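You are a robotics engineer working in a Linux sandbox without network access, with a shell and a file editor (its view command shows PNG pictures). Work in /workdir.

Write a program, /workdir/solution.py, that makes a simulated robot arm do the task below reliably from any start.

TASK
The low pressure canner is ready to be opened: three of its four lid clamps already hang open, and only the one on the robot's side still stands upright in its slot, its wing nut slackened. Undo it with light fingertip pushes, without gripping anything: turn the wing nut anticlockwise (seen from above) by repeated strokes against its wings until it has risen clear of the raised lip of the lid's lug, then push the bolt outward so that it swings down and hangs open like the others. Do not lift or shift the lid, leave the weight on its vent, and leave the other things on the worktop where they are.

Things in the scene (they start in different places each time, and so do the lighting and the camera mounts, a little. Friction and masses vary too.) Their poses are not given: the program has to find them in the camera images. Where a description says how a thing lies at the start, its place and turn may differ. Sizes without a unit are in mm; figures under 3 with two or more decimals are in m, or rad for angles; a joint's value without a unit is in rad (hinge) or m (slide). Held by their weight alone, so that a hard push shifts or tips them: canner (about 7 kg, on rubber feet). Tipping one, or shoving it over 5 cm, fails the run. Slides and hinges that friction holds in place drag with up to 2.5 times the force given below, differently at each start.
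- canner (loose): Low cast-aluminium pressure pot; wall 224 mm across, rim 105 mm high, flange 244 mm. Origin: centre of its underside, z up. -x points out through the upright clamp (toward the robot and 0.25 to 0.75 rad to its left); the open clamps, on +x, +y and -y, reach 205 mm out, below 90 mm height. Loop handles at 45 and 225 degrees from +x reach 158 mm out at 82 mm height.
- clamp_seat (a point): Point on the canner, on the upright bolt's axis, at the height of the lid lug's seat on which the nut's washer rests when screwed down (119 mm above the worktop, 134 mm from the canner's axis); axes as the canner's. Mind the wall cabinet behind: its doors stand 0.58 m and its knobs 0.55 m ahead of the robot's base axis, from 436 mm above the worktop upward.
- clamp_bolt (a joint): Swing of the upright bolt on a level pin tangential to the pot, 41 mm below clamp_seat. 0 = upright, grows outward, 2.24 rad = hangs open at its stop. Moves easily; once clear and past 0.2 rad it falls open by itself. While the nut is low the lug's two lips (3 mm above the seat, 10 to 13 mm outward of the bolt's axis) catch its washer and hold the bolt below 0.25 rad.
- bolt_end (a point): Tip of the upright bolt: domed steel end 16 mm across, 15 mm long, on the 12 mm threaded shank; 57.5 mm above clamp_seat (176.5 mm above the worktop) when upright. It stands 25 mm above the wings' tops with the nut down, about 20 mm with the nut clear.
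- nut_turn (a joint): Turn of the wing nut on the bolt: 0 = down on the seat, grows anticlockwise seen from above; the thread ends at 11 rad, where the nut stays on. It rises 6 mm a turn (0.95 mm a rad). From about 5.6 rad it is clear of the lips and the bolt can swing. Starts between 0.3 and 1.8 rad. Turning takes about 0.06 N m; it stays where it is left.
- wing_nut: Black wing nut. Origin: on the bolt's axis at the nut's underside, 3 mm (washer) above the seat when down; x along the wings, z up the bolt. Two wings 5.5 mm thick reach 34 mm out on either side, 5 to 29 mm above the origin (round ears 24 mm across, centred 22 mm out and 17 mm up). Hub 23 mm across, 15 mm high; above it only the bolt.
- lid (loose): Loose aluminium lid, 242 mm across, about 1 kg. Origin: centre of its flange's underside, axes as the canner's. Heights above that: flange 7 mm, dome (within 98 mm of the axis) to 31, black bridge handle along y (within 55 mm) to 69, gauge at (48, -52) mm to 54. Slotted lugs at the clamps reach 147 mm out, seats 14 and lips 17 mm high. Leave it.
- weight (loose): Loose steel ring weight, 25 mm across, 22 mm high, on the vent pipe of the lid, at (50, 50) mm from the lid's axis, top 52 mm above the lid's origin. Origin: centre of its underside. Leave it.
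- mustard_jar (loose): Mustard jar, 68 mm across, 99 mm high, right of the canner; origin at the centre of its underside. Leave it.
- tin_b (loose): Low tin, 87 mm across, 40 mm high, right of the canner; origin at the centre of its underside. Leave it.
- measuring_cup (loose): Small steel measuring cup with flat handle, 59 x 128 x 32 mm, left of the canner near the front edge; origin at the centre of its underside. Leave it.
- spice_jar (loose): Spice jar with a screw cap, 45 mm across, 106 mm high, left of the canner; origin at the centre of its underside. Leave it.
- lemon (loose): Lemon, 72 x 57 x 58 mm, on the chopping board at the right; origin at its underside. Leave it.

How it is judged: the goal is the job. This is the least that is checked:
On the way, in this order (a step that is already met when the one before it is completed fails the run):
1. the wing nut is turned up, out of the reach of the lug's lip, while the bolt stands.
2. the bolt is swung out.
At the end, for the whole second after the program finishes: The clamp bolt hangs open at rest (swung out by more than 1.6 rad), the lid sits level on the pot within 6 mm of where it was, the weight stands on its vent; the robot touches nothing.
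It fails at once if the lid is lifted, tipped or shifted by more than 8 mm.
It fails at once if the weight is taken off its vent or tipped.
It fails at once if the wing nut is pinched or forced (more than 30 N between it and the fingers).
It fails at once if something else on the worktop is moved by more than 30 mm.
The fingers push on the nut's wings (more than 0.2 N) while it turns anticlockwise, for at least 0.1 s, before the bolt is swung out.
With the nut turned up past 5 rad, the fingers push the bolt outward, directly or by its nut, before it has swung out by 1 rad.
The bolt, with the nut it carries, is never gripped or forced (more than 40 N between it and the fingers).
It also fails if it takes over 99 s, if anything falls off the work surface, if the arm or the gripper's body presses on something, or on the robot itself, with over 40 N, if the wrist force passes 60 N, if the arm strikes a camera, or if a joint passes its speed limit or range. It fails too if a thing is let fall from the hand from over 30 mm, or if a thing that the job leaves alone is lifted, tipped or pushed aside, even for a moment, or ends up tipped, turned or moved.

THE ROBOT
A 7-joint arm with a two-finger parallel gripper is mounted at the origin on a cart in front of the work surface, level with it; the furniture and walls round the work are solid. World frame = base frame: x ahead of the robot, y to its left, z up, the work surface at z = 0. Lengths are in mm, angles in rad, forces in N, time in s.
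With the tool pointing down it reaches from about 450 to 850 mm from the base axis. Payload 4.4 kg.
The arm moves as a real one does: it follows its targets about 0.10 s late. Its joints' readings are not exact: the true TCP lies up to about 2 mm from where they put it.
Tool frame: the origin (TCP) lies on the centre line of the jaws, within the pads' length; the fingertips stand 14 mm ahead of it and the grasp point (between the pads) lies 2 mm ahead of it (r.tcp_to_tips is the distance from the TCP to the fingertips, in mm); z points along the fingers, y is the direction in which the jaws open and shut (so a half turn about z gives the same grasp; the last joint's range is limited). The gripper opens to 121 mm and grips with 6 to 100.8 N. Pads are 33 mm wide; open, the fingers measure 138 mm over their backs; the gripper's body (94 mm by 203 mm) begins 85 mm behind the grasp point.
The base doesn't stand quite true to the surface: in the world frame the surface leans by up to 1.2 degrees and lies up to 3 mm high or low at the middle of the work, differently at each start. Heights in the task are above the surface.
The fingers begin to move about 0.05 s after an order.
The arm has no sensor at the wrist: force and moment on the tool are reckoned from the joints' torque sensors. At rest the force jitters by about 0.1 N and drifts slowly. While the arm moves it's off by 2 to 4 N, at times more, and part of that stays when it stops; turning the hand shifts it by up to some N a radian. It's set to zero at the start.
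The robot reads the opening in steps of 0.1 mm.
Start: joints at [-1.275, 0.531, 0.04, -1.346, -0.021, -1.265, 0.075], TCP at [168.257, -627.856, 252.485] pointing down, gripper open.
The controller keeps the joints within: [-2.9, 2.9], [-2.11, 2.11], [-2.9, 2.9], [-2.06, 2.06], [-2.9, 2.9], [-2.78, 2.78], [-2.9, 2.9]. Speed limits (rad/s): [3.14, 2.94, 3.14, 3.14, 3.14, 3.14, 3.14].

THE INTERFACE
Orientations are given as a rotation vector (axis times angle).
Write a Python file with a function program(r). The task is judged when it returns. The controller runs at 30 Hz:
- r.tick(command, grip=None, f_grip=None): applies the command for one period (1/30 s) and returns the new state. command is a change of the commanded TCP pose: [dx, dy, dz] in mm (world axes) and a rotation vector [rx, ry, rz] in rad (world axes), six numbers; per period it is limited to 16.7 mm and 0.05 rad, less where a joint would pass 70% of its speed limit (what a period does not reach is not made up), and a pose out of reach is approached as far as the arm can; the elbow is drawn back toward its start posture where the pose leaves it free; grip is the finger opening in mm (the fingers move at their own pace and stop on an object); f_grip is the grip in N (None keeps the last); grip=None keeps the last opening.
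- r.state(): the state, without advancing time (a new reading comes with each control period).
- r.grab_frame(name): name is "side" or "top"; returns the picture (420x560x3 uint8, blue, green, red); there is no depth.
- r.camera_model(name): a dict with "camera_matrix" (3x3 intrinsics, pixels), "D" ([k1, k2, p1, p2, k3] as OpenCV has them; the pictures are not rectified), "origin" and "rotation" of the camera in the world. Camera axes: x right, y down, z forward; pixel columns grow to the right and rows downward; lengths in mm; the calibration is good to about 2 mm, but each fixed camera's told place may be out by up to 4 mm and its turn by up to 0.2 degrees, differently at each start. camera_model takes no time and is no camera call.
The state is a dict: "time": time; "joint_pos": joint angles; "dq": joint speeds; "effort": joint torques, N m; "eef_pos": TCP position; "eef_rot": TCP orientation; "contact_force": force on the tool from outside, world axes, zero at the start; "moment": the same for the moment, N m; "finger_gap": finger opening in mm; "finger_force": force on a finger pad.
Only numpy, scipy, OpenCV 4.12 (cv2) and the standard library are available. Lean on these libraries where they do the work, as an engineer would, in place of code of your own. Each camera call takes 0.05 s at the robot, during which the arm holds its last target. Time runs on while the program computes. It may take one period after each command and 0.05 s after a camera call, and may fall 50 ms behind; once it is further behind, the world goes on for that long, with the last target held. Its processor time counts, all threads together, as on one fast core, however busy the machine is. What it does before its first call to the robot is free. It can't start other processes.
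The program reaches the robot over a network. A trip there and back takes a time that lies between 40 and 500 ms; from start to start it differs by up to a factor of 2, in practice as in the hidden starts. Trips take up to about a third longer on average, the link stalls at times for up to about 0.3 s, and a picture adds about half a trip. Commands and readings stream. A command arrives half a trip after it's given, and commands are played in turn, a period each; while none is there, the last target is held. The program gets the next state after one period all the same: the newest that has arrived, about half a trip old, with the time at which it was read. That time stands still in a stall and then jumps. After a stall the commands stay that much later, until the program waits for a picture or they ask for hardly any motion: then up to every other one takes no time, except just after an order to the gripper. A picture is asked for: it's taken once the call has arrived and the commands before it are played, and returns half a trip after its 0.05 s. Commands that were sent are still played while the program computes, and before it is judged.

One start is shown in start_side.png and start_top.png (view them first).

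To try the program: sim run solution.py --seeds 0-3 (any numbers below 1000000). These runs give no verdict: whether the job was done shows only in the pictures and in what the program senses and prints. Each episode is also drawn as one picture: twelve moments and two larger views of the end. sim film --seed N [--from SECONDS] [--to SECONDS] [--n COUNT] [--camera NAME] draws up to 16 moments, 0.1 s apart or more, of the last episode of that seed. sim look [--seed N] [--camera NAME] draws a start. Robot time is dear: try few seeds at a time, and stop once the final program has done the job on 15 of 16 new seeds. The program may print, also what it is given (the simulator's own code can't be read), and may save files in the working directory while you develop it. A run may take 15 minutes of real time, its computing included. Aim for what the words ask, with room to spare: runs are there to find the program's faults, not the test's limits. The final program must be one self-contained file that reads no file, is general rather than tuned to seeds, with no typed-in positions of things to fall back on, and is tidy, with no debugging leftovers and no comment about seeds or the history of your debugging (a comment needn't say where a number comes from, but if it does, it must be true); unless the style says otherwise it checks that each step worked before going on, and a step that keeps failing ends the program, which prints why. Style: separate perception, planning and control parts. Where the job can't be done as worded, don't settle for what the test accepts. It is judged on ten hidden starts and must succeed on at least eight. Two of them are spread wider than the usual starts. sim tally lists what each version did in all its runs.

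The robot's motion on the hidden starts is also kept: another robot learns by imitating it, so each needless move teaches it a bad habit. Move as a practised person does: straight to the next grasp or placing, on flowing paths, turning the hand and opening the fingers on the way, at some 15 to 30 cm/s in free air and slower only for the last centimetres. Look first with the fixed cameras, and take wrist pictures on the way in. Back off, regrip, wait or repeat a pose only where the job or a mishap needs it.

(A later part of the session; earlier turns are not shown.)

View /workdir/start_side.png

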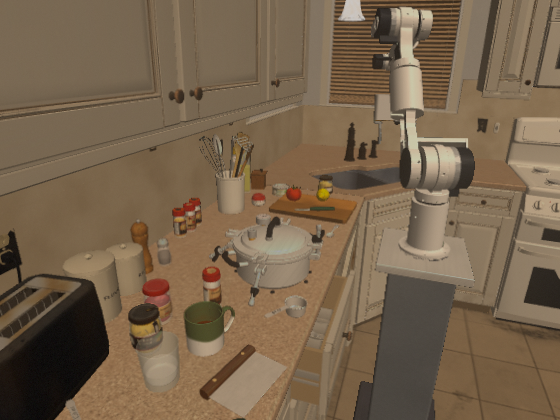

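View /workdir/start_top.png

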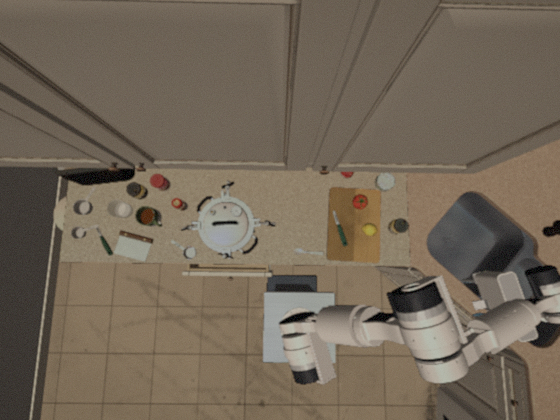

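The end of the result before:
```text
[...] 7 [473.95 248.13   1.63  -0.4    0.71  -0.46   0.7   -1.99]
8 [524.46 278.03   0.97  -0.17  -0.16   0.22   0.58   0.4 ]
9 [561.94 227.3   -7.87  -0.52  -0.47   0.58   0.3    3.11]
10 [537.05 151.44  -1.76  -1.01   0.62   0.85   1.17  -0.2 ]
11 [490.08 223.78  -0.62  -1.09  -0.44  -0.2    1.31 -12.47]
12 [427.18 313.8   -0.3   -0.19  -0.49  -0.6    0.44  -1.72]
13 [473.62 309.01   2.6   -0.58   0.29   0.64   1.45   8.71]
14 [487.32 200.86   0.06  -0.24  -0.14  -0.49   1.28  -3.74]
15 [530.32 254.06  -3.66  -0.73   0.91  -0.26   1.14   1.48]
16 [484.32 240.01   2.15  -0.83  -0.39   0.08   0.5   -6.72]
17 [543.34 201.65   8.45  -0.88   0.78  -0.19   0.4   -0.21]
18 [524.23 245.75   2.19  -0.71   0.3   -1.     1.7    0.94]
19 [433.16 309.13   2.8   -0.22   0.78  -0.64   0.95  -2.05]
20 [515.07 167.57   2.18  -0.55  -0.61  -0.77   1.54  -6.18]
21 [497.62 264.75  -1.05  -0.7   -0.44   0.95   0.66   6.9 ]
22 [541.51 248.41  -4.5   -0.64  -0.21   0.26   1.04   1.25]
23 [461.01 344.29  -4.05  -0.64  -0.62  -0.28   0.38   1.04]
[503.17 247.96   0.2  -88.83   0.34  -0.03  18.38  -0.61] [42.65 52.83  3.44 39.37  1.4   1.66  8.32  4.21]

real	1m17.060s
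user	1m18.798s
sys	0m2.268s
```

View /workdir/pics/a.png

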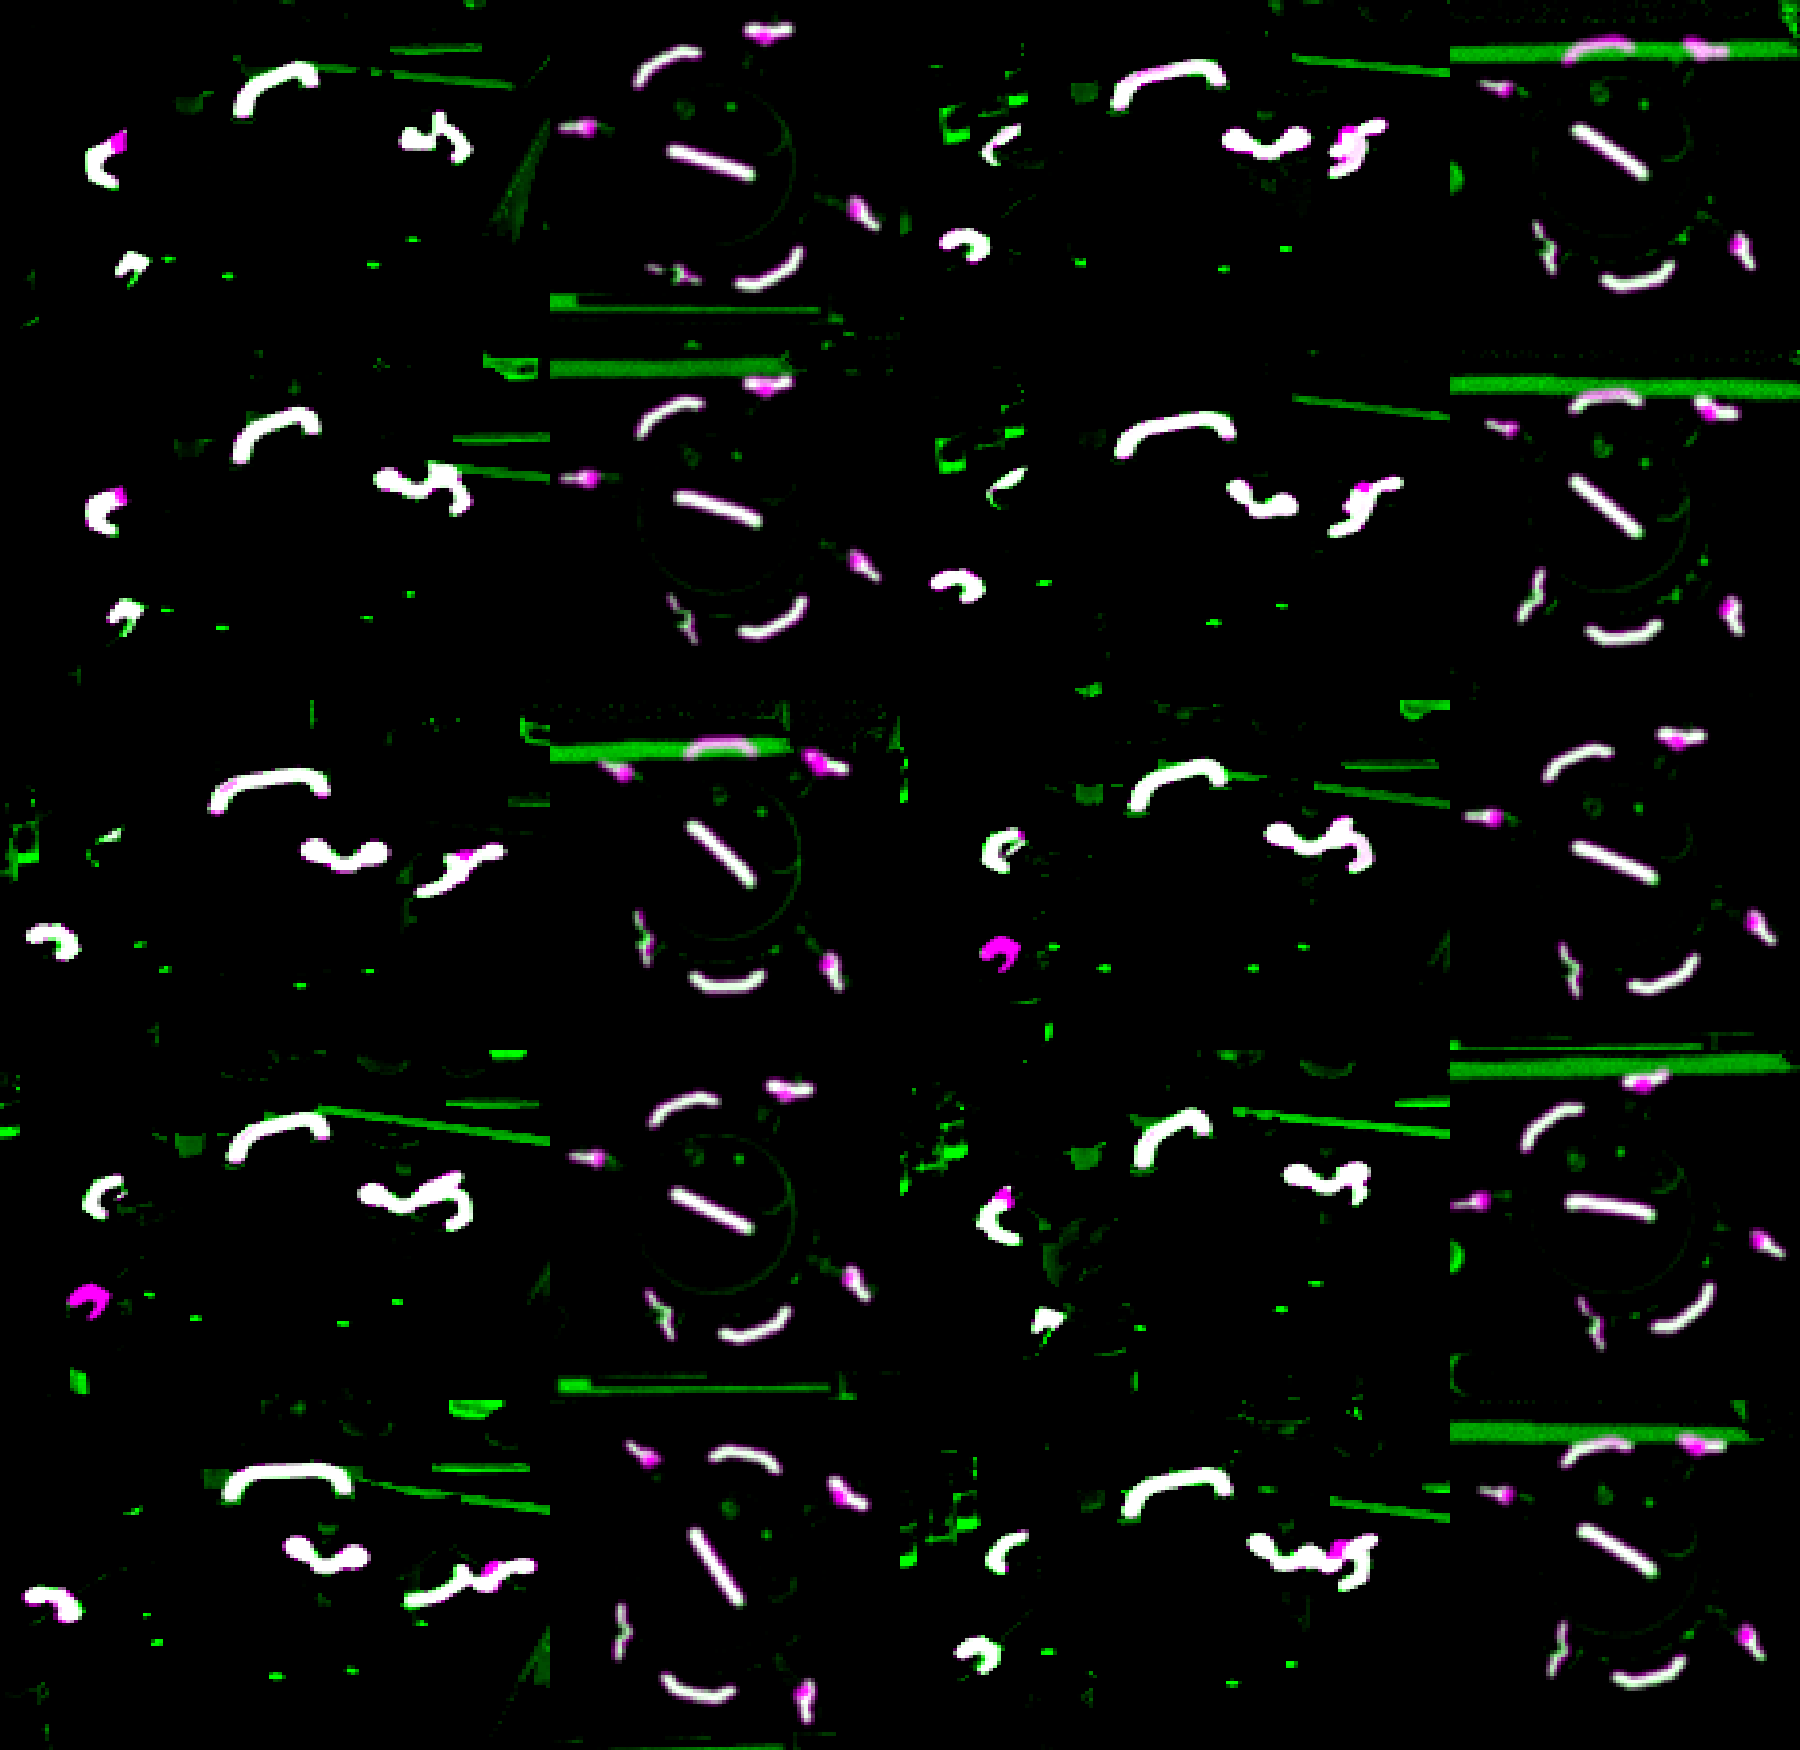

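```bash
cd /workdir; cat > solution.py <<'E'
"""Undo the last clamp of a pressure canner with the tips of the shut fingers.

The canner is found by fitting a model of its black parts to both fixed cameras.
Each stroke carries one wing of the nut round until it points at the lid, so the
push is never outward and the bolt keeps standing. When the nut is seen to be
clear of the lips, a push on the end of the inner wing tips the bolt open.

Units are mm, rad, N and s. The clamp frame has the canner's axes (x toward the
lid) and its origin on the worktop under the upright bolt.
"""
from dataclasses import dataclass

import cv2
import numpy as np
from scipy.interpolate import BSpline
from scipy.ndimage import gaussian_filter1d
from scipy.optimize import approx_fprime, least_squares, minimize
from scipy.spatial.transform import Rotation, Slerp

cv2.setNumThreads(1)

# The clamp.
BOLT_OFFSET = 134.0         # canner's axis to bolt's axis
PIN_Z = 78.0
NUT_Z = 122.0               # underside of the nut when screwed down
RISE_PER_RAD = 6.0 / (2 * np.pi)
EAR_OUT, EAR_UP, EAR_RADIUS = 22.0, 17.0, 12.0
WING_REACH = EAR_OUT + EAR_RADIUS
WING_HALF = 2.75            # half the thickness of a wing
OPEN_SWING = 2.24
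CLEAR_TURN = 5.95           # the nut clears the lips from about 5.6


class StepFailed(Exception):
    """A step of the job could not be done."""


def rot_z(angle):
    c, s = np.cos(angle), np.sin(angle)
    return np.array([[c, -s, 0.0], [s, c, 0.0], [0.0, 0.0, 1.0]])


def ear_height(turn):
    return NUT_Z + RISE_PER_RAD * turn + EAR_UP


@dataclass
class Clamp:
    """What is known of the upright clamp: its frame and the turn of its nut."""
    origin: np.ndarray
    yaw: float
    turn: float

    def to_world(self, points):
        return np.asarray(points) @ rot_z(self.yaw).T + self.origin

    def to_local(self, points):
        return (points - self.origin) @ rot_z(self.yaw)


# ---------------------------------------------------------------- perception
# A model is a list of layers, drawn from the lowest up. A layer is a list of
# convex parts, each a pair (points in the canner's frame, shade).

BLACK, METAL = 255, 0
IMAGE_BLUR = {"side": 0.8, "top": 1.05}         # pixels
GREY_LEVEL = {"side": 0.5, "top": 0.15}         # darkness that shaded metal may have
CAMERA_ERROR, HEIGHT_ERROR = 3.0, 2.0           # standard deviations
MIN_MATCH = 0.55                                # share of a model that must look black

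# Centre lines of the handles and turns of the hanging nuts, measured in pictures.
BRIDGE = np.array([[0, -45.8, 143.6], [0, -40, 158.7], [0, -26.6, 165.4],
                   [0, 26.6, 165.4], [0, 40, 158.7], [0, 45.8, 143.6]])
LOOPS = [np.array([[136.8, -40.4, 81.5], [149.5, -23.4, 81.5],
                   [149.5, 23.4, 81.5], [136.8, 40.4, 81.5]]) @ rot_z(angle).T
         for angle in (np.pi / 4, 5 * np.pi / 4)]
HANGING_TURNS = (6.8, 7.5, 9.0)


def turned_solid(*profile):
    """Points of a solid of revolution about z, from (radius, height) pairs."""
    a = np.arange(16) * np.pi / 8
    return np.vstack([np.c_[r * np.cos(a), r * np.sin(a), np.full(16, z)] for r, z in profile])


def tube_parts(line, radius):
    ball = radius * turned_solid(*[(np.cos(a), np.sin(a)) for a in np.linspace(-1.3, 1.3, 5)])
    return [(np.vstack([a + ball, b + ball]), BLACK) for a, b in zip(line[:-1], line[1:])]


def nut_parts():
    """The wing nut and its washer, in the nut's frame."""
    disc = turned_solid((EAR_RADIUS, -WING_HALF), (EAR_RADIUS, WING_HALF))
    ear = disc[:, [0, 2, 1]] + [EAR_OUT, 0, EAR_UP]
    web = np.array([[x, y, z] for y in (-WING_HALF, WING_HALF)
                    for x, z in ((8, 3), (8, 15), (22, 5), (22, 20))])
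    wings = [(part * [side, 1, 1], BLACK) for part in (ear, web) for side in (1, -1)]
    return wings + [(turned_solid((11.5, 0), (10, 15)), BLACK),
                    (turned_solid((12, -3), (12, 0)), METAL)]


NUT_PARTS = nut_parts()


def clamp_parts(turn, swing, azimuth=0.0):
    """A bolt with its nut; the clamp to be undone is at azimuth 0."""
    nut_up = NUT_Z - PIN_Z + RISE_PER_RAD * turn
    parts = [(p @ rot_z(turn).T + [0, 0, nut_up], shade) for p, shade in NUT_PARTS]
    parts += [(turned_solid((6, nut_up + 15), (6, 84)), METAL),
              (turned_solid((8, 84), (8, 93), (4, 98.5)), METAL)]
    hinge = Rotation.from_rotvec([0, -swing, 0]).as_matrix()
    return [((p @ hinge.T + [-BOLT_OFFSET, 0, PIN_Z]) @ rot_z(azimuth).T, shade)
            for p, shade in parts]


def body_layers():
    """The canner without the clamp to be undone."""
    pot = [(turned_solid((108, 2), (112, 105)), METAL)]
    for loop in LOOPS:
        pot += tube_parts(loop, 7.0)
    for k, turn in enumerate(HANGING_TURNS, 1):
        pot += clamp_parts(turn, OPEN_SWING, k * np.pi / 2)
    lug = np.array([[x, y, z] for x in (110, 147) for y in (-16, 16) for z in (110, 120)])
    lid = [(turned_solid((122, 99), (121, 112)), METAL)]
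    lid += [(lug @ rot_z(k * np.pi / 2).T, METAL) for k in range(4)]
    return [pot, lid, tube_parts(BRIDGE, 8.3)]


BODY = body_layers()


class View:
    """One picture of a fixed camera, with the means to compare a model with it."""

    def __init__(self, robot, name):
        model = robot.camera_model(name)
        self.name = name
        self.matrix = np.asarray(model["camera_matrix"], float)
        self.distortion = np.asarray(model["D"], float)
        self.origin = np.asarray(model["origin"], float)
        self.axes = Rotation.from_rotvec(model["rotation"]).as_matrix()
        value = robot.grab_frame(name).max(axis=2)
        kernel = cv2.getStructuringElement(cv2.MORPH_ELLIPSE, (15, 15))
        ground = cv2.morphologyEx(cv2.medianBlur(value, 3), cv2.MORPH_CLOSE, kernel)
        self.value, self.ground = value.astype(np.float32), ground.astype(np.float32)
        self.corner = np.zeros(2, int)
        self.blackness = self._blackness(np.s_[:, :])

    def project(self, points):
        """Pixels and depths of world points."""
        local = (points - self.origin) @ self.axes
        ray = local[..., :2] / local[..., 2:]
        r2 = (ray ** 2).sum(axis=-1, keepdims=True)
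        k1, k2, _, _, k3 = self.distortion
        ray = ray * (1 + r2 * (k1 + r2 * (k2 + r2 * k3)))
        return ray * self.matrix.diagonal()[:2] + self.matrix[:2, 2], local[..., 2]

    def crop_to(self, points):
        """Narrow the view to the window round some world points."""
        pixels, _ = self.project(points)
        size = self.value.shape[::-1]
        self.corner = np.clip(pixels.min(axis=0), 0, size).astype(int)
        right, bottom = np.clip(pixels.max(axis=0) + 1, 0, size).astype(int)
        self.blackness = self._blackness(np.s_[self.corner[1]:bottom, self.corner[0]:right])

    def render(self, layers, position, axes):
        """The blackness that a model at this pose would give in the window."""
        fine, bits = 6, 4
        height, width = self.blackness.shape
        canvas = np.zeros((height * fine, width * fine), np.uint8)
        for layer in layers:
            cuts = np.cumsum([len(points) for points, _ in layer])[:-1]
            pixels, depth = self.project(np.vstack([p for p, _ in layer]) @ axes.T + position)
            pixels = ((pixels - self.corner + 0.5) * fine - 0.5) * 2 ** bits
            outlines = np.split(np.round(pixels).astype(np.int32), cuts)
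            for k in np.argsort([-d.mean() for d in np.split(depth, cuts)]):
                cv2.fillConvexPoly(canvas, cv2.convexHull(outlines[k]), layer[k][1], shift=bits)
        cover = cv2.resize(canvas, (width, height), interpolation=cv2.INTER_AREA) / 255.0
        return self._drop_grey(cv2.GaussianBlur(cover, (0, 0), IMAGE_BLUR[self.name]))

    def match(self, layers, position, axes):
        """The share of a model's black that is black in the picture."""
        drawn = self.render(layers, position, axes)
        return np.minimum(drawn, self.blackness).sum() / max(drawn.sum(), 1.0)

    def _blackness(self, window):
        value, ground = self.value[window], self.ground[window]
        black = np.percentile(value, 0.5)
        return self._drop_grey((ground - value) / np.maximum(ground - black, 20))

    def _drop_grey(self, darkness):
        grey = GREY_LEVEL[self.name]
        return np.clip((darkness - grey) / (0.9 - grey), 0, 1)


def fit(residuals, guess, steps, rounds):
    """Robust least squares; steps are changes that each just show in the picture."""
    steps = np.asarray(steps)

    def scaled(u):
        return residuals(guess + u * steps)

    result = least_squares(scaled, np.zeros(len(steps)), lambda u: approx_fprime(u, scaled, 1.0),
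                           x_scale=5.0, loss="soft_l1", f_scale=0.5, ftol=1e-3, max_nfev=rounds)
    return guess + result.x * steps


def search_canner(views):
    """Rough (x, y, yaw): where the handles look black and the lid does not."""
    cell, border = 4.0, 40
    xs, ys = np.arange(90.0, 960.0, cell), np.arange(-560.0, 760.0, cell)
    handles = np.vstack([BRIDGE, *LOOPS, BRIDGE[2:4].mean(axis=0)])
    dome = np.array([[x, y, 132.0] for x in (-60, -25, 25) for y in (-40, 0, 40)])
    probes = np.vstack([handles, dome])
    weights = np.r_[np.full(len(handles), 1 / len(handles)), np.full(len(dome), -1 / len(dome))]
    blurred = [cv2.GaussianBlur(view.blackness, (0, 0), 1.0) for view in views]
    planes = {}
    for z in set(probes[:, 2]):
        grid = np.stack(np.broadcast_arrays(xs[:, None], ys, z), axis=-1)
        planes[z] = sum(cv2.remap(image, np.float32(view.project(grid)[0]), None, cv2.INTER_LINEAR)
                        for view, image in zip(views, blurred))
    xs, ys = xs[border:-border], ys[border:-border]
    candidates = []
    for yaw in np.arange(-1.6, 0.5, 0.05):
        shifts = np.round(probes @ rot_z(yaw).T / cell).astype(int)[:, :2] + border
        score = sum(weight * planes[z][i:i + len(xs), j:j + len(ys)]
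                    for weight, z, (i, j) in zip(weights, probes[:, 2], shifts))
        i, j = np.unravel_index(score.argmax(), score.shape)
        candidates.append((score[i, j], xs[i], ys[j], yaw))
    return max(candidates)[1:]


class Perception:
    """Finds the clamp with both cameras, then watches it with the side camera."""

    def __init__(self, robot):
        self.robot = robot
        self.side_pose = None       # the canner's (position, axes) as the side camera sees it

    def find_clamp(self):
        views = [View(self.robot, "side"), View(self.robot, "top")]
        x, y, yaw = search_canner(views)
        masks = []
        for view in views:
            view.crop_to(turned_solid((225, 0), (160, 185)) + [x, y, 0])
            drawn = sum(view.render(BODY + [clamp_parts(turn, 0)], [x, y, 0], rot_z(yaw))
                        for turn in (0.3, 1.8))
            masks.append(cv2.dilate(drawn, np.ones((9, 9))) > 0.2)

        # Parameters: x, y, z, yaw, two leans, the side camera's offset in x, the nut's turn.
        def poses(p):
            axes = Rotation.from_rotvec([p[4], p[5], 0]).as_matrix() @ rot_z(p[3])
            return [(p[:3] + [p[6], 0, 0], axes), (p[:3], axes)]

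        def residuals(p):
            model = BODY + [clamp_parts(p[7], 0)]
            errors = [(view.render(model, *pose) - view.blackness)[mask]
                      for view, pose, mask in zip(views, poses(p), masks)]
            return np.concatenate(errors + [p[4:6] / 0.02])

        params = np.array([x, y, 0, yaw, 0, 0, 0, 0], float)
        for rounds in (5, 6):
            params = min((np.r_[params[:7], turn] for turn in np.arange(-0.15, 2.3, 0.3)),
                         key=lambda p: np.sum(residuals(p) ** 2))
            params = fit(residuals, params, [0.7, 0.7, 0.7, 0.005, 0.005, 0.005, 0.7, 0.04], rounds)
        seen_poses, turn = poses(params), params[7]
        self.side_pose = seen_poses[0]
        matches = [view.match(BODY, *pose) for view, pose in zip(views, seen_poses)]
        matches.append(views[0].match([clamp_parts(turn, 0)], *self.side_pose))
        if min(matches) < MIN_MATCH:
            return None
        return Clamp(self._triangulate(views, seen_poses, turn), params[3], turn)

    @staticmethod
    def _triangulate(views, poses, turn):
        """The clamp's origin, weighing both lines of sight and the worktop's height."""
        up = np.array([0, 0, ear_height(turn)])
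        seen = [position + axes @ (up - [BOLT_OFFSET, 0, 0]) for position, axes in poses]

        def residuals(origin):
            misses = [np.cross(origin + up - nut, nut - view.origin)
                      / np.linalg.norm(nut - view.origin) for view, nut in zip(views, seen)]
            return np.r_[np.concatenate(misses) / CAMERA_ERROR, origin[2] / HEIGHT_ERROR]

        return least_squares(residuals, seen[0] - up).x

    def measure_turn(self, low, high):
        """The nut's turn, sought between two bounds; None if no standing nut is seen."""
        view = self._look_at_clamp()
        body = view.render(BODY, *self.side_pose)

        def residuals(p):
            drawn = np.minimum(body + view.render([clamp_parts(*p)], *self.side_pose), 1)
            return np.r_[(drawn - view.blackness).ravel(), p[1] / 0.2]

        guess = min((np.array([turn, swing]) for turn in np.arange(low, high, 0.25)
                     for swing in (0.0, 0.1)), key=lambda p: np.sum(residuals(p) ** 2))
        turn, swing = fit(residuals, guess, [0.04, 0.01], 6)
        seen = view.match([clamp_parts(turn, swing)], *self.side_pose) >= MIN_MATCH
        return turn if seen else None

    def bolt_is_open(self, turn):
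        """Whether a hanging bolt explains the picture better than a standing one."""
        view = self._look_at_clamp()
        body = view.render(BODY, *self.side_pose)

        def mismatch(swing):
            drawn = np.minimum(body + view.render([clamp_parts(turn, swing)], *self.side_pose), 1)
            return np.sum((drawn - view.blackness) ** 2)

        hanging = mismatch(OPEN_SWING)
        hidden = np.sum((body - view.blackness) ** 2)   # a jar may stand before the hanging nut
        return min(hanging, hidden) < min(mismatch(swing) for swing in np.arange(0, 0.6, 0.05))

    def _look_at_clamp(self):
        position, axes = self.side_pose
        box = np.array([[x, y, z] for x in (-235, -90) for y in (-45, 45) for z in (0, 180)])
        view = View(self.robot, "side")
        view.crop_to(box @ axes.T + position)
        return view


# ------------------------------------------------------------------ planning
# A path is an array of rows (x, y, z, speed) for the middle of the fingertips.

RATE = 30.0
TIP_HALF = np.array([9.0, 16.5])    # half size of the shut fingertips along the clamp's x and y
STROKE_RADIUS = 22.0                # bolt's axis to fingers: midway from hub to wing tip
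STROKE_DEPTH = 4.0                  # fingertips below the centres of the ears
OVERTURN = 0.1                      # a stroke ends with the wing this far past the x axis
CLEARANCE = 11.0                    # kept from the wings when not pushing
PUSH_SWING = 0.45                   # the bolt falls by itself from 0.2
TRAVEL_Z = 220.0                    # fingertips pass above everything on the worktop
TRAVEL_RADIUS = 450.0               # of the corners of the way round the robot's base
WRIST_LENGTH = 376.0                # fingertips to wrist joint
WRIST_MIN_RADIUS = 445.0            # any nearer, the elbow nears its limit
WRIST_MAX_X = 475.0                 # any further, the wrist nears the wall cabinet
TRAVEL_SPEED, NEAR_SPEED, PUSH_SPEED = 280.0, 130.0, 65.0
ACCELERATION = 600.0


def leg(points, speed):
    points = np.atleast_2d(points)
    return np.c_[points, np.full(len(points), speed)]


def orbit(bearings, radius):
    """Fingertip centres at these bearings that leave `radius` between fingers and bolt's axis."""
    a = (np.arange(120) + 0.5) * np.pi / 60
    normals = np.c_[np.cos(a), np.sin(a)]
    track = radius * normals + TIP_HALF * np.sign(normals)
    known = np.arctan2(track[:, 1], track[:, 0])
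    return np.column_stack([np.interp(bearings, known, c, period=2 * np.pi) for c in track.T])


def wing_gap(centres, turn):
    """Level distance from fingertips at these centres to the nearer wing."""
    wings = np.outer(np.linspace(-WING_REACH, WING_REACH, 35), [np.cos(turn), np.sin(turn)])
    outside = np.maximum(np.abs(centres[:, None] - wings) - TIP_HALF, 0)
    return np.linalg.norm(outside, axis=2).min(axis=1) - WING_HALF


def smooth_curve(corners):
    """Quadratic B-spline that rounds the corners of a polyline."""
    knots = np.r_[0, 0, np.linspace(0, 1, len(corners) - 1), 1, 1]
    return BSpline(knots, np.array(corners, float), 2)(np.linspace(0, 1, 20 * len(corners)))


def hand_orientation(clamp):
    """Fingers down, broad side to the lid, leaning only as reach and the cabinet demand."""
    work = np.vstack([orbit(np.arange(0, 2 * np.pi, 0.2), STROKE_RADIUS),
                      [WING_REACH + CLEARANCE + TIP_HALF[0], 0]])
    tips = clamp.to_world(np.c_[work, np.zeros(len(work))])[:, :2]

    def room(shift):
        wrists = tips + shift
        return np.r_[np.linalg.norm(wrists, axis=1) - WRIST_MIN_RADIUS, WRIST_MAX_X - wrists[:, 0]]

    shift = minimize(lambda s: s @ s / 2, np.zeros(2), method="SLSQP",
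                     constraints={"type": "ineq", "fun": room}).x
    lean = Rotation.from_rotvec(np.array([-shift[1], shift[0], 0]) / WRIST_LENGTH)
    if room(shift).min() < -1 or lean.magnitude() > 0.45:
        raise StepFailed("the clamp is out of the arm's reach")
    return lean * Rotation.from_euler("xz", [np.pi, clamp.yaw + np.pi / 2])


def plan_stroke(clamp, radius):
    """Clamp-frame points from just behind a wing until it points at the lid; the turn by then."""
    goal = np.pi if clamp.turn < np.pi - 0.6 else 2 * np.pi
    wing = clamp.turn - goal
    bearings = np.arange(wing - np.pi / 2, 0, 0.03)
    centres = orbit(bearings, radius)
    gaps = wing_gap(centres[bearings < wing], clamp.turn)
    first = np.flatnonzero(gaps >= min(CLEARANCE, gaps.max()))[-1]
    end_y = radius * np.tan(OVERTURN) - WING_HALF - TIP_HALF[1]
    last = np.flatnonzero(centres[:, 1] < end_y)[-1]
    centres = np.vstack([centres[first:last], [radius + TIP_HALF[0], end_y]])
    heights = ear_height(np.linspace(clamp.turn, goal, len(centres))) - STROKE_DEPTH
    return np.c_[centres, heights], goal + OVERTURN


def plan_approach(tip, clamp, entry):
    """From the start round the robot's base and down to the first stroke's entry."""
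    target = clamp.to_world(entry)
    bearings = np.linspace(np.arctan2(tip[1], tip[0]), np.arctan2(target[1], target[0]), 4)[1:3]
    vias = [np.array([TRAVEL_RADIUS * np.cos(b), TRAVEL_RADIUS * np.sin(b), z])
            for b, z in zip(bearings, (tip[2], (tip[2] + TRAVEL_Z) / 2))]
    above = np.r_[target[:2], TRAVEL_Z]
    before = above + 90 * (vias[1] - above) / np.linalg.norm(vias[1] - above)
    curve = smooth_curve([tip, *vias, before, above, target + [0, 0, 25]])
    near = np.linalg.norm(curve[:, :2] - target[:2], axis=1) < 15
    return np.vstack([leg(curve[~near], TRAVEL_SPEED), leg(curve[near], NEAR_SPEED),
                      leg(target, PUSH_SPEED)])


def plan_return(tip, clamp, entry, radius):
    """Off the wing, over it and the short way round the bolt to the next stroke's entry."""
    here = clamp.to_local(tip)
    high = ear_height(clamp.turn) + EAR_RADIUS + CLEARANCE
    start = np.arctan2(here[1], here[0])
    sweep = (np.arctan2(entry[1], entry[0]) - start + 2.0) % (2 * np.pi) - 2.0
    centres = orbit(start + np.linspace(0, sweep, 60), radius)
    blocked = np.flatnonzero(wing_gap(centres, clamp.turn) < CLEARANCE)
    descent = min(blocked.max(initial=0), 58)
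    heights = np.interp(np.arange(60), [descent, 59], [high, entry[2]])
    release = rot_z(-0.14) @ here
    lift = smooth_curve([here, release + [0, 0, 3], [*release[:2], high], [*centres[0], high]])
    return leg(clamp.to_world(np.vstack([lift, np.c_[centres, heights]])), NEAR_SPEED)


def plan_push(tip, clamp, swing):
    """Round the end of the inner wing, outward against it until the bolt tips, then away upward."""
    here = clamp.to_local(tip)
    z = ear_height(clamp.turn) - STROKE_DEPTH / 2
    behind = WING_REACH + CLEARANCE + TIP_HALF[0]
    hook = smooth_curve([here, [behind - 8, here[1] - 5, max(z, here[2])],
                         [behind, here[1], z], [behind, 0, z], [behind - 6, 0, z]])
    ear_x = EAR_OUT * np.cos(swing) - (ear_height(clamp.turn) - PIN_Z) * np.sin(swing)
    end = np.array([ear_x + EAR_RADIUS + TIP_HALF[0], 0, z])
    away = smooth_curve([end, end + [-10, 0, 0], [end[0] - 15, 0, TRAVEL_Z]])
    return np.vstack([leg(clamp.to_world(hook), (NEAR_SPEED + PUSH_SPEED) / 2),
                      leg(clamp.to_world(end), PUSH_SPEED), leg(clamp.to_world(away), NEAR_SPEED)])


def time_path(path):
    """One point per control period, from rest to rest, and the share of the way done at each."""
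    along = np.r_[0, np.cumsum(np.linalg.norm(np.diff(path[:, :3], axis=0), axis=1))]
    s, step = np.linspace(0, along[-1], int(along[-1] * 2) + 3, retstep=True)
    squared = path[np.searchsorted(along, s), 3] ** 2
    squared[[0, -1]] = 0
    gain = 2 * ACCELERATION * s
    speeding = np.minimum.accumulate(squared - gain) + gain
    braking = np.minimum.accumulate((squared + gain)[::-1])[::-1] - gain
    speed = np.sqrt(np.maximum(np.minimum(speeding, braking), 0))
    times = np.r_[0, np.cumsum(2 * step / (speed[1:] + speed[:-1]))]
    done = np.interp(np.arange(-1 / RATE, times[-1] + 3 / RATE, 1 / RATE), times, s)
    points = np.column_stack([np.interp(done, along, c) for c in path[:, :3].T])
    return gaussian_filter1d(points, 1.2, axis=0, mode="nearest"), done / along[-1]


# ------------------------------------------------------------------- control

FORCE_LIMIT = 18.0
MAX_STROKES, MAX_PUSHES, MAX_LOOKS = 5, 2, 3


class Arm:
    """Streams fingertip paths to the robot, with the fingers shut and a guard on the force."""

    def __init__(self, robot):
        state = robot.state()
        self.robot = robot
        self.tcp = np.array(state["eef_pos"], float)
        self.rotation = Rotation.from_rotvec(state["eef_rot"])
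        self.free_force = np.array(state["contact_force"], float)

    @property
    def tip(self):
        return self.tcp + self.rotation.apply([0, 0, self.robot.tcp_to_tips])

    def follow(self, path, rotation):
        """Follow a path, turning the hand on the way. If blocked, back off and return False."""
        points, shares = time_path(path)
        u = np.minimum(shares / 0.8, 1)
        rotations = Slerp([0, 1], Rotation.concatenate([self.rotation, rotation]))(
            np.clip(u * u * (3 - 2 * u), 0, 1))
        for k, point in enumerate(points):
            state = self._command(point, rotations[k])
            force = np.asarray(state["contact_force"])
            if state["eef_pos"][2] > TRAVEL_Z - 25:     # in free air: follow the drift
                self.free_force += 0.3 * (force - self.free_force)
            elif np.linalg.norm(force - self.free_force) > FORCE_LIMIT:
                self._back_off(points[:k + 1])
                return False
        return True

    def _back_off(self, points):
        """Retrace the last second of a path and let the readings catch up."""
        for point in points[::-1][:int(RATE)]:
            self._command(point, self.rotation)
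        for _ in range(int(RATE / 2)):
            self._command(self.tip, self.rotation)

    def _command(self, tip, rotation):
        tcp = tip - rotation.apply([0, 0, self.robot.tcp_to_tips])
        change = np.r_[tcp - self.tcp, (rotation * self.rotation.inv()).as_rotvec()]
        self.tcp, self.rotation = tcp, rotation
        return self.robot.tick(change, grip=0.0, f_grip=20.0)


def locate(perception):
    for _ in range(MAX_LOOKS):
        clamp = perception.find_clamp()
        if clamp is not None:
            print(f"clamp at {np.round(clamp.origin, 1)}, yaw {clamp.yaw:.2f}, "
                  f"nut at {clamp.turn:.2f} rad")
            return clamp
    raise StepFailed("no canner with an upright clamp is seen")


def turn_nut(arm, perception, clamp, hand):
    """Stroke the wings until the nut is seen to be clear of the lips."""
    radius = STROKE_RADIUS
    for count in range(MAX_STROKES):
        stroke, goal = plan_stroke(clamp, radius)
        lead_in = (plan_return(arm.tip, clamp, stroke[0], radius) if count
                   else plan_approach(arm.tip, clamp, stroke[0]))
        finished = arm.follow(np.vstack([lead_in, leg(clamp.to_world(stroke), PUSH_SPEED)]), hand)
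        for _ in range(MAX_LOOKS):
            turn = perception.measure_turn(clamp.turn - 0.1, goal + 0.6)
            if turn is not None:
                break
        else:
            raise StepFailed("the nut is no longer seen on a standing bolt")
        clamp.turn = turn
        print(f"stroke {count + 1}: nut at {turn:.2f} rad, planned {goal:.2f}"
              + ("" if finished else ", blocked"))
        if not finished:                # probably against the hub
            radius = min(radius + 4, WING_REACH - 6)
        elif goal - turn > 0.5:         # slipped past the wing's end
            radius = max(radius - 4, STROKE_RADIUS - 6)
        else:                           # the wing lies on the fingers and shows where they are
            clamp.origin = clamp.to_world([0, 0.7 * radius * (goal - turn), 0])
        if finished and turn >= CLEAR_TURN:
            return
    raise StepFailed(f"the nut stands at {clamp.turn:.1f} rad after {MAX_STROKES} strokes")


def swing_bolt(arm, perception, clamp, hand):
    """Push the bolt outward until it is seen to hang open."""
    for count in range(MAX_PUSHES):
        finished = arm.follow(plan_push(arm.tip, clamp, PUSH_SWING + 0.15 * count), hand)
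        if not finished:
            raise StepFailed("the bolt resists the push")
        if perception.bolt_is_open(clamp.turn):
            return
    raise StepFailed(f"the bolt still stands after {MAX_PUSHES} pushes")


def program(r):
    arm, perception = Arm(r), Perception(r)
    try:
        clamp = locate(perception)
        hand = hand_orientation(clamp)
        turn_nut(arm, perception, clamp, hand)
        swing_bolt(arm, perception, clamp, hand)
        print("done: the clamp hangs open")
    except StepFailed as failure:
        print(f"stopped: {failure}")
        if arm.tip[2] < TRAVEL_Z - 10:
            arm.follow(leg([arm.tip, [*arm.tip[:2], TRAVEL_Z]], NEAR_SPEED), arm.rotation)
E
cat > off.py <<'E'
import pickle,time,numpy as np,solution as S
np.set_printoptions(suppress=True,linewidth=200,precision=2)
class Fake:
    tcp_to_tips=14.
    def __init__(s,k): s.d=pickle.load(open(f'data/s{k}.pkl','rb'))
    def camera_model(s,n): return s.d['cams'][n]
    def grab_frame(s,n): return s.d['img'][n][0]
X=np.load('data/X.npy');ms=[];om=S.View.match
def m(*a): v=om(*a);ms.append(v);return v
S.View.match=m
for k in range(24):
    ms.clear();P=S.Perception(Fake(k));t=time.process_time();c=P.find_clamp();t1=time.process_time()
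    if c is None: print(k,'none',ms);continue
    tt=P.measure_turn(c.turn-.1,c.turn+3.8);t2=time.process_time()
    h=S.hand_orientation(c);st,g=S.plan_stroke(c,22);p,_=S.time_path(S.plan_approach(np.array([168,-628,238.]),c,st[0]))
    print(k,c.origin,np.array([c.yaw,c.yaw-X[k,3]/150,c.turn,X[k,6]/20,tt]),P.side_pose[0]-X[k,:3],np.array(ms),P.bolt_is_open(c.turn),h.apply([0,0,-1])[:2],'t %.2f %.2f'%(t1-t,t2-t1),round(p[:,0].max()),round(np.hypot(*p[:,:2].T).min()))
E
python3 off.py
```

```text
0 [301.74 315.22  -0.07] [-0.3  -0.    1.62  1.62  1.62] [-4.45  0.6   0.33] [0.96 0.8  0.97 0.97] False [0.09 0.1 ] t 0.89 0.10 424 389
1 [388.18 207.13   1.45] [-0.32  0.    0.84  0.84  0.87] [-0.07  0.88  0.03] [0.96 0.8  0.94 0.95] False [0.09 0.08] t 0.96 0.11 431 417
2 [474.79 254.73  -1.06] [-0.77 -0.    0.94  0.93  0.9 ] [2.04 0.17 0.14] [0.94 0.79 0.92 0.93] False [-0.1 -0. ] t 1.31 0.15 460 428
3 [343.68 338.52  -0.42] [-0.45  0.    0.96  0.94  0.96] [1.04 1.41 0.08] [0.8  0.81 0.95 0.95] False [0.01 0.01] t 1.33 0.11 426 421
4 [399.98 338.93   1.26] [-1.01  0.    0.94  0.93  0.91] [ 3.93  0.17 -0.15] [0.94 0.79 0.91 0.92] False [-0.  0.] t 0.93 0.08 435 423
5 [463.16 367.87   0.81] [-0.6   0.    0.97  0.95  0.97] [0.32 0.18 0.17] [0.9  0.79 0.9  0.89] False [-0.09 -0.  ] t 0.81 0.09 447 424
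6 [442.83 398.5    1.37] [-0.66 -0.    0.3   0.29  0.3 ] [0.47 0.24 0.25] [0.94 0.85 0.94 0.94] False [-0.03 -0.  ] t 0.74 0.08 444 423
7 [350.21 297.89   0.36] [-0.39  0.    0.69  0.7   0.69] [ 2.29  0.85 -0.39] [0.81 0.84 0.96 0.97] False [0.05 0.04] t 0.86 0.08 427 423
8 [392.84 300.52   0.43] [-0.17 -0.    0.59  0.58  0.6 ] [-0.66  0.2  -0.06] [0.96 0.83 0.97 0.97] False [-0.  0.] t 1.29 0.09 432 424
9 [444.93 295.34  -1.74] [-0.52 -0.    0.31  0.3   0.33] [-3.44 -0.07  0.59] [0.97 0.85 0.97 0.96] False [-0.04 -0.  ] t 1.43 0.11 444 426
10 [468.1  263.47   0.23] [-1.01 -0.    1.18  1.17  1.2 ] [0.08 0.04 0.42] [0.96 0.84 0.78 0.97] False [-0.09 -0.  ] t 0.99 0.07 452 428
11 [433.03 346.46  -0.7 ] [-1.09  0.    1.31  1.31  4.5 ] [14.29  0.85 -1.39] [0.97 0.78 0.95 0.95] False [-0.  0.] t 1.00 0.08 438 424
12 [294.66 340.4   -0.47] [-0.19  0.    0.45  0.44  0.42] [ 1.68  1.18 -0.22] [0.92 0.8  0.92 0.92] False [0.06 0.07] t 0.83 0.09 421 419
13 [359.5  380.61   1.44] [-0.58 -0.    1.44  1.45  1.44] [-9.21  0.56  1.22] [0.78 0.85 0.92 0.92] False [-0.  0.] t 0.84 0.12 426 421
14 [357.89 233.52  -0.29] [-0.24 -0.    1.29  1.28  1.3 ] [ 3.72  0.51 -0.63] [0.94 0.82 0.96 0.96] False [0.13 0.08] t 0.67 0.07 427 395
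15 [428.33 340.9   -0.55] [-0.73 -0.    1.14  1.14  1.13] [-1.91  0.46  0.52] [0.92 0.87 0.91 0.91] False [-0.  0.] t 0.99 0.09 438 424
16 [396.79 340.38   0.38] [-0.82  0.    0.52  0.5   0.5 ] [ 7.42  0.65 -0.56] [0.94 0.8  0.88 0.89] False [-0.  0.] t 0.96 0.09 435 423
17 [458.95 302.25   2.51] [-0.88  0.    0.41  0.4   0.4 ] [ 0.52 -0.07  0.35] [0.92 0.85 0.93 0.94] False [-0.06 -0.  ] t 0.70 0.09 458 426
18 [419.29 331.66   0.42] [-0.71  0.    1.7   1.7   1.7 ] [-1.42  0.56  0.38] [0.95 0.8  0.91 0.91] False [-0.  0.] t 0.96 0.13 434 425
19 [302.02 337.2    0.53] [-0.23 -0.    0.97  0.95  0.97] [ 1.94  0.03 -0.1 ] [0.93 0.85 0.92 0.91] False [0.06 0.07] t 1.08 0.14 422 418
20 [401.95 239.8    0.04] [-0.55  0.01  1.52  1.54  1.53] [ 7.22  1.1  -0.56] [0.94 0.79 0.91 0.91] False [0.04 0.02] t 1.17 0.10 431 417
21 [393.99 350.91   0.23] [-0.7  -0.    0.69  0.66  0.64] [-7.28  0.28  0.98] [0.9  0.88 0.89 0.89] False [-0.  0.] t 1.23 0.13 433 423
22 [433.51 329.07  -1.06] [-0.64 -0.    1.04  1.04  0.99] [-1.25 -0.08  0.55] [0.97 0.81 0.96 0.96] False [-0. -0.] t 1.26 0.11 439 425
23 [352.33 426.93  -1.31] [-0.64  0.    0.38  0.38  0.38] [-1.04  0.95  0.36] [0.77 0.79 0.94 0.94] False [-0.  0.] t 1.42 0.11 425 419
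```

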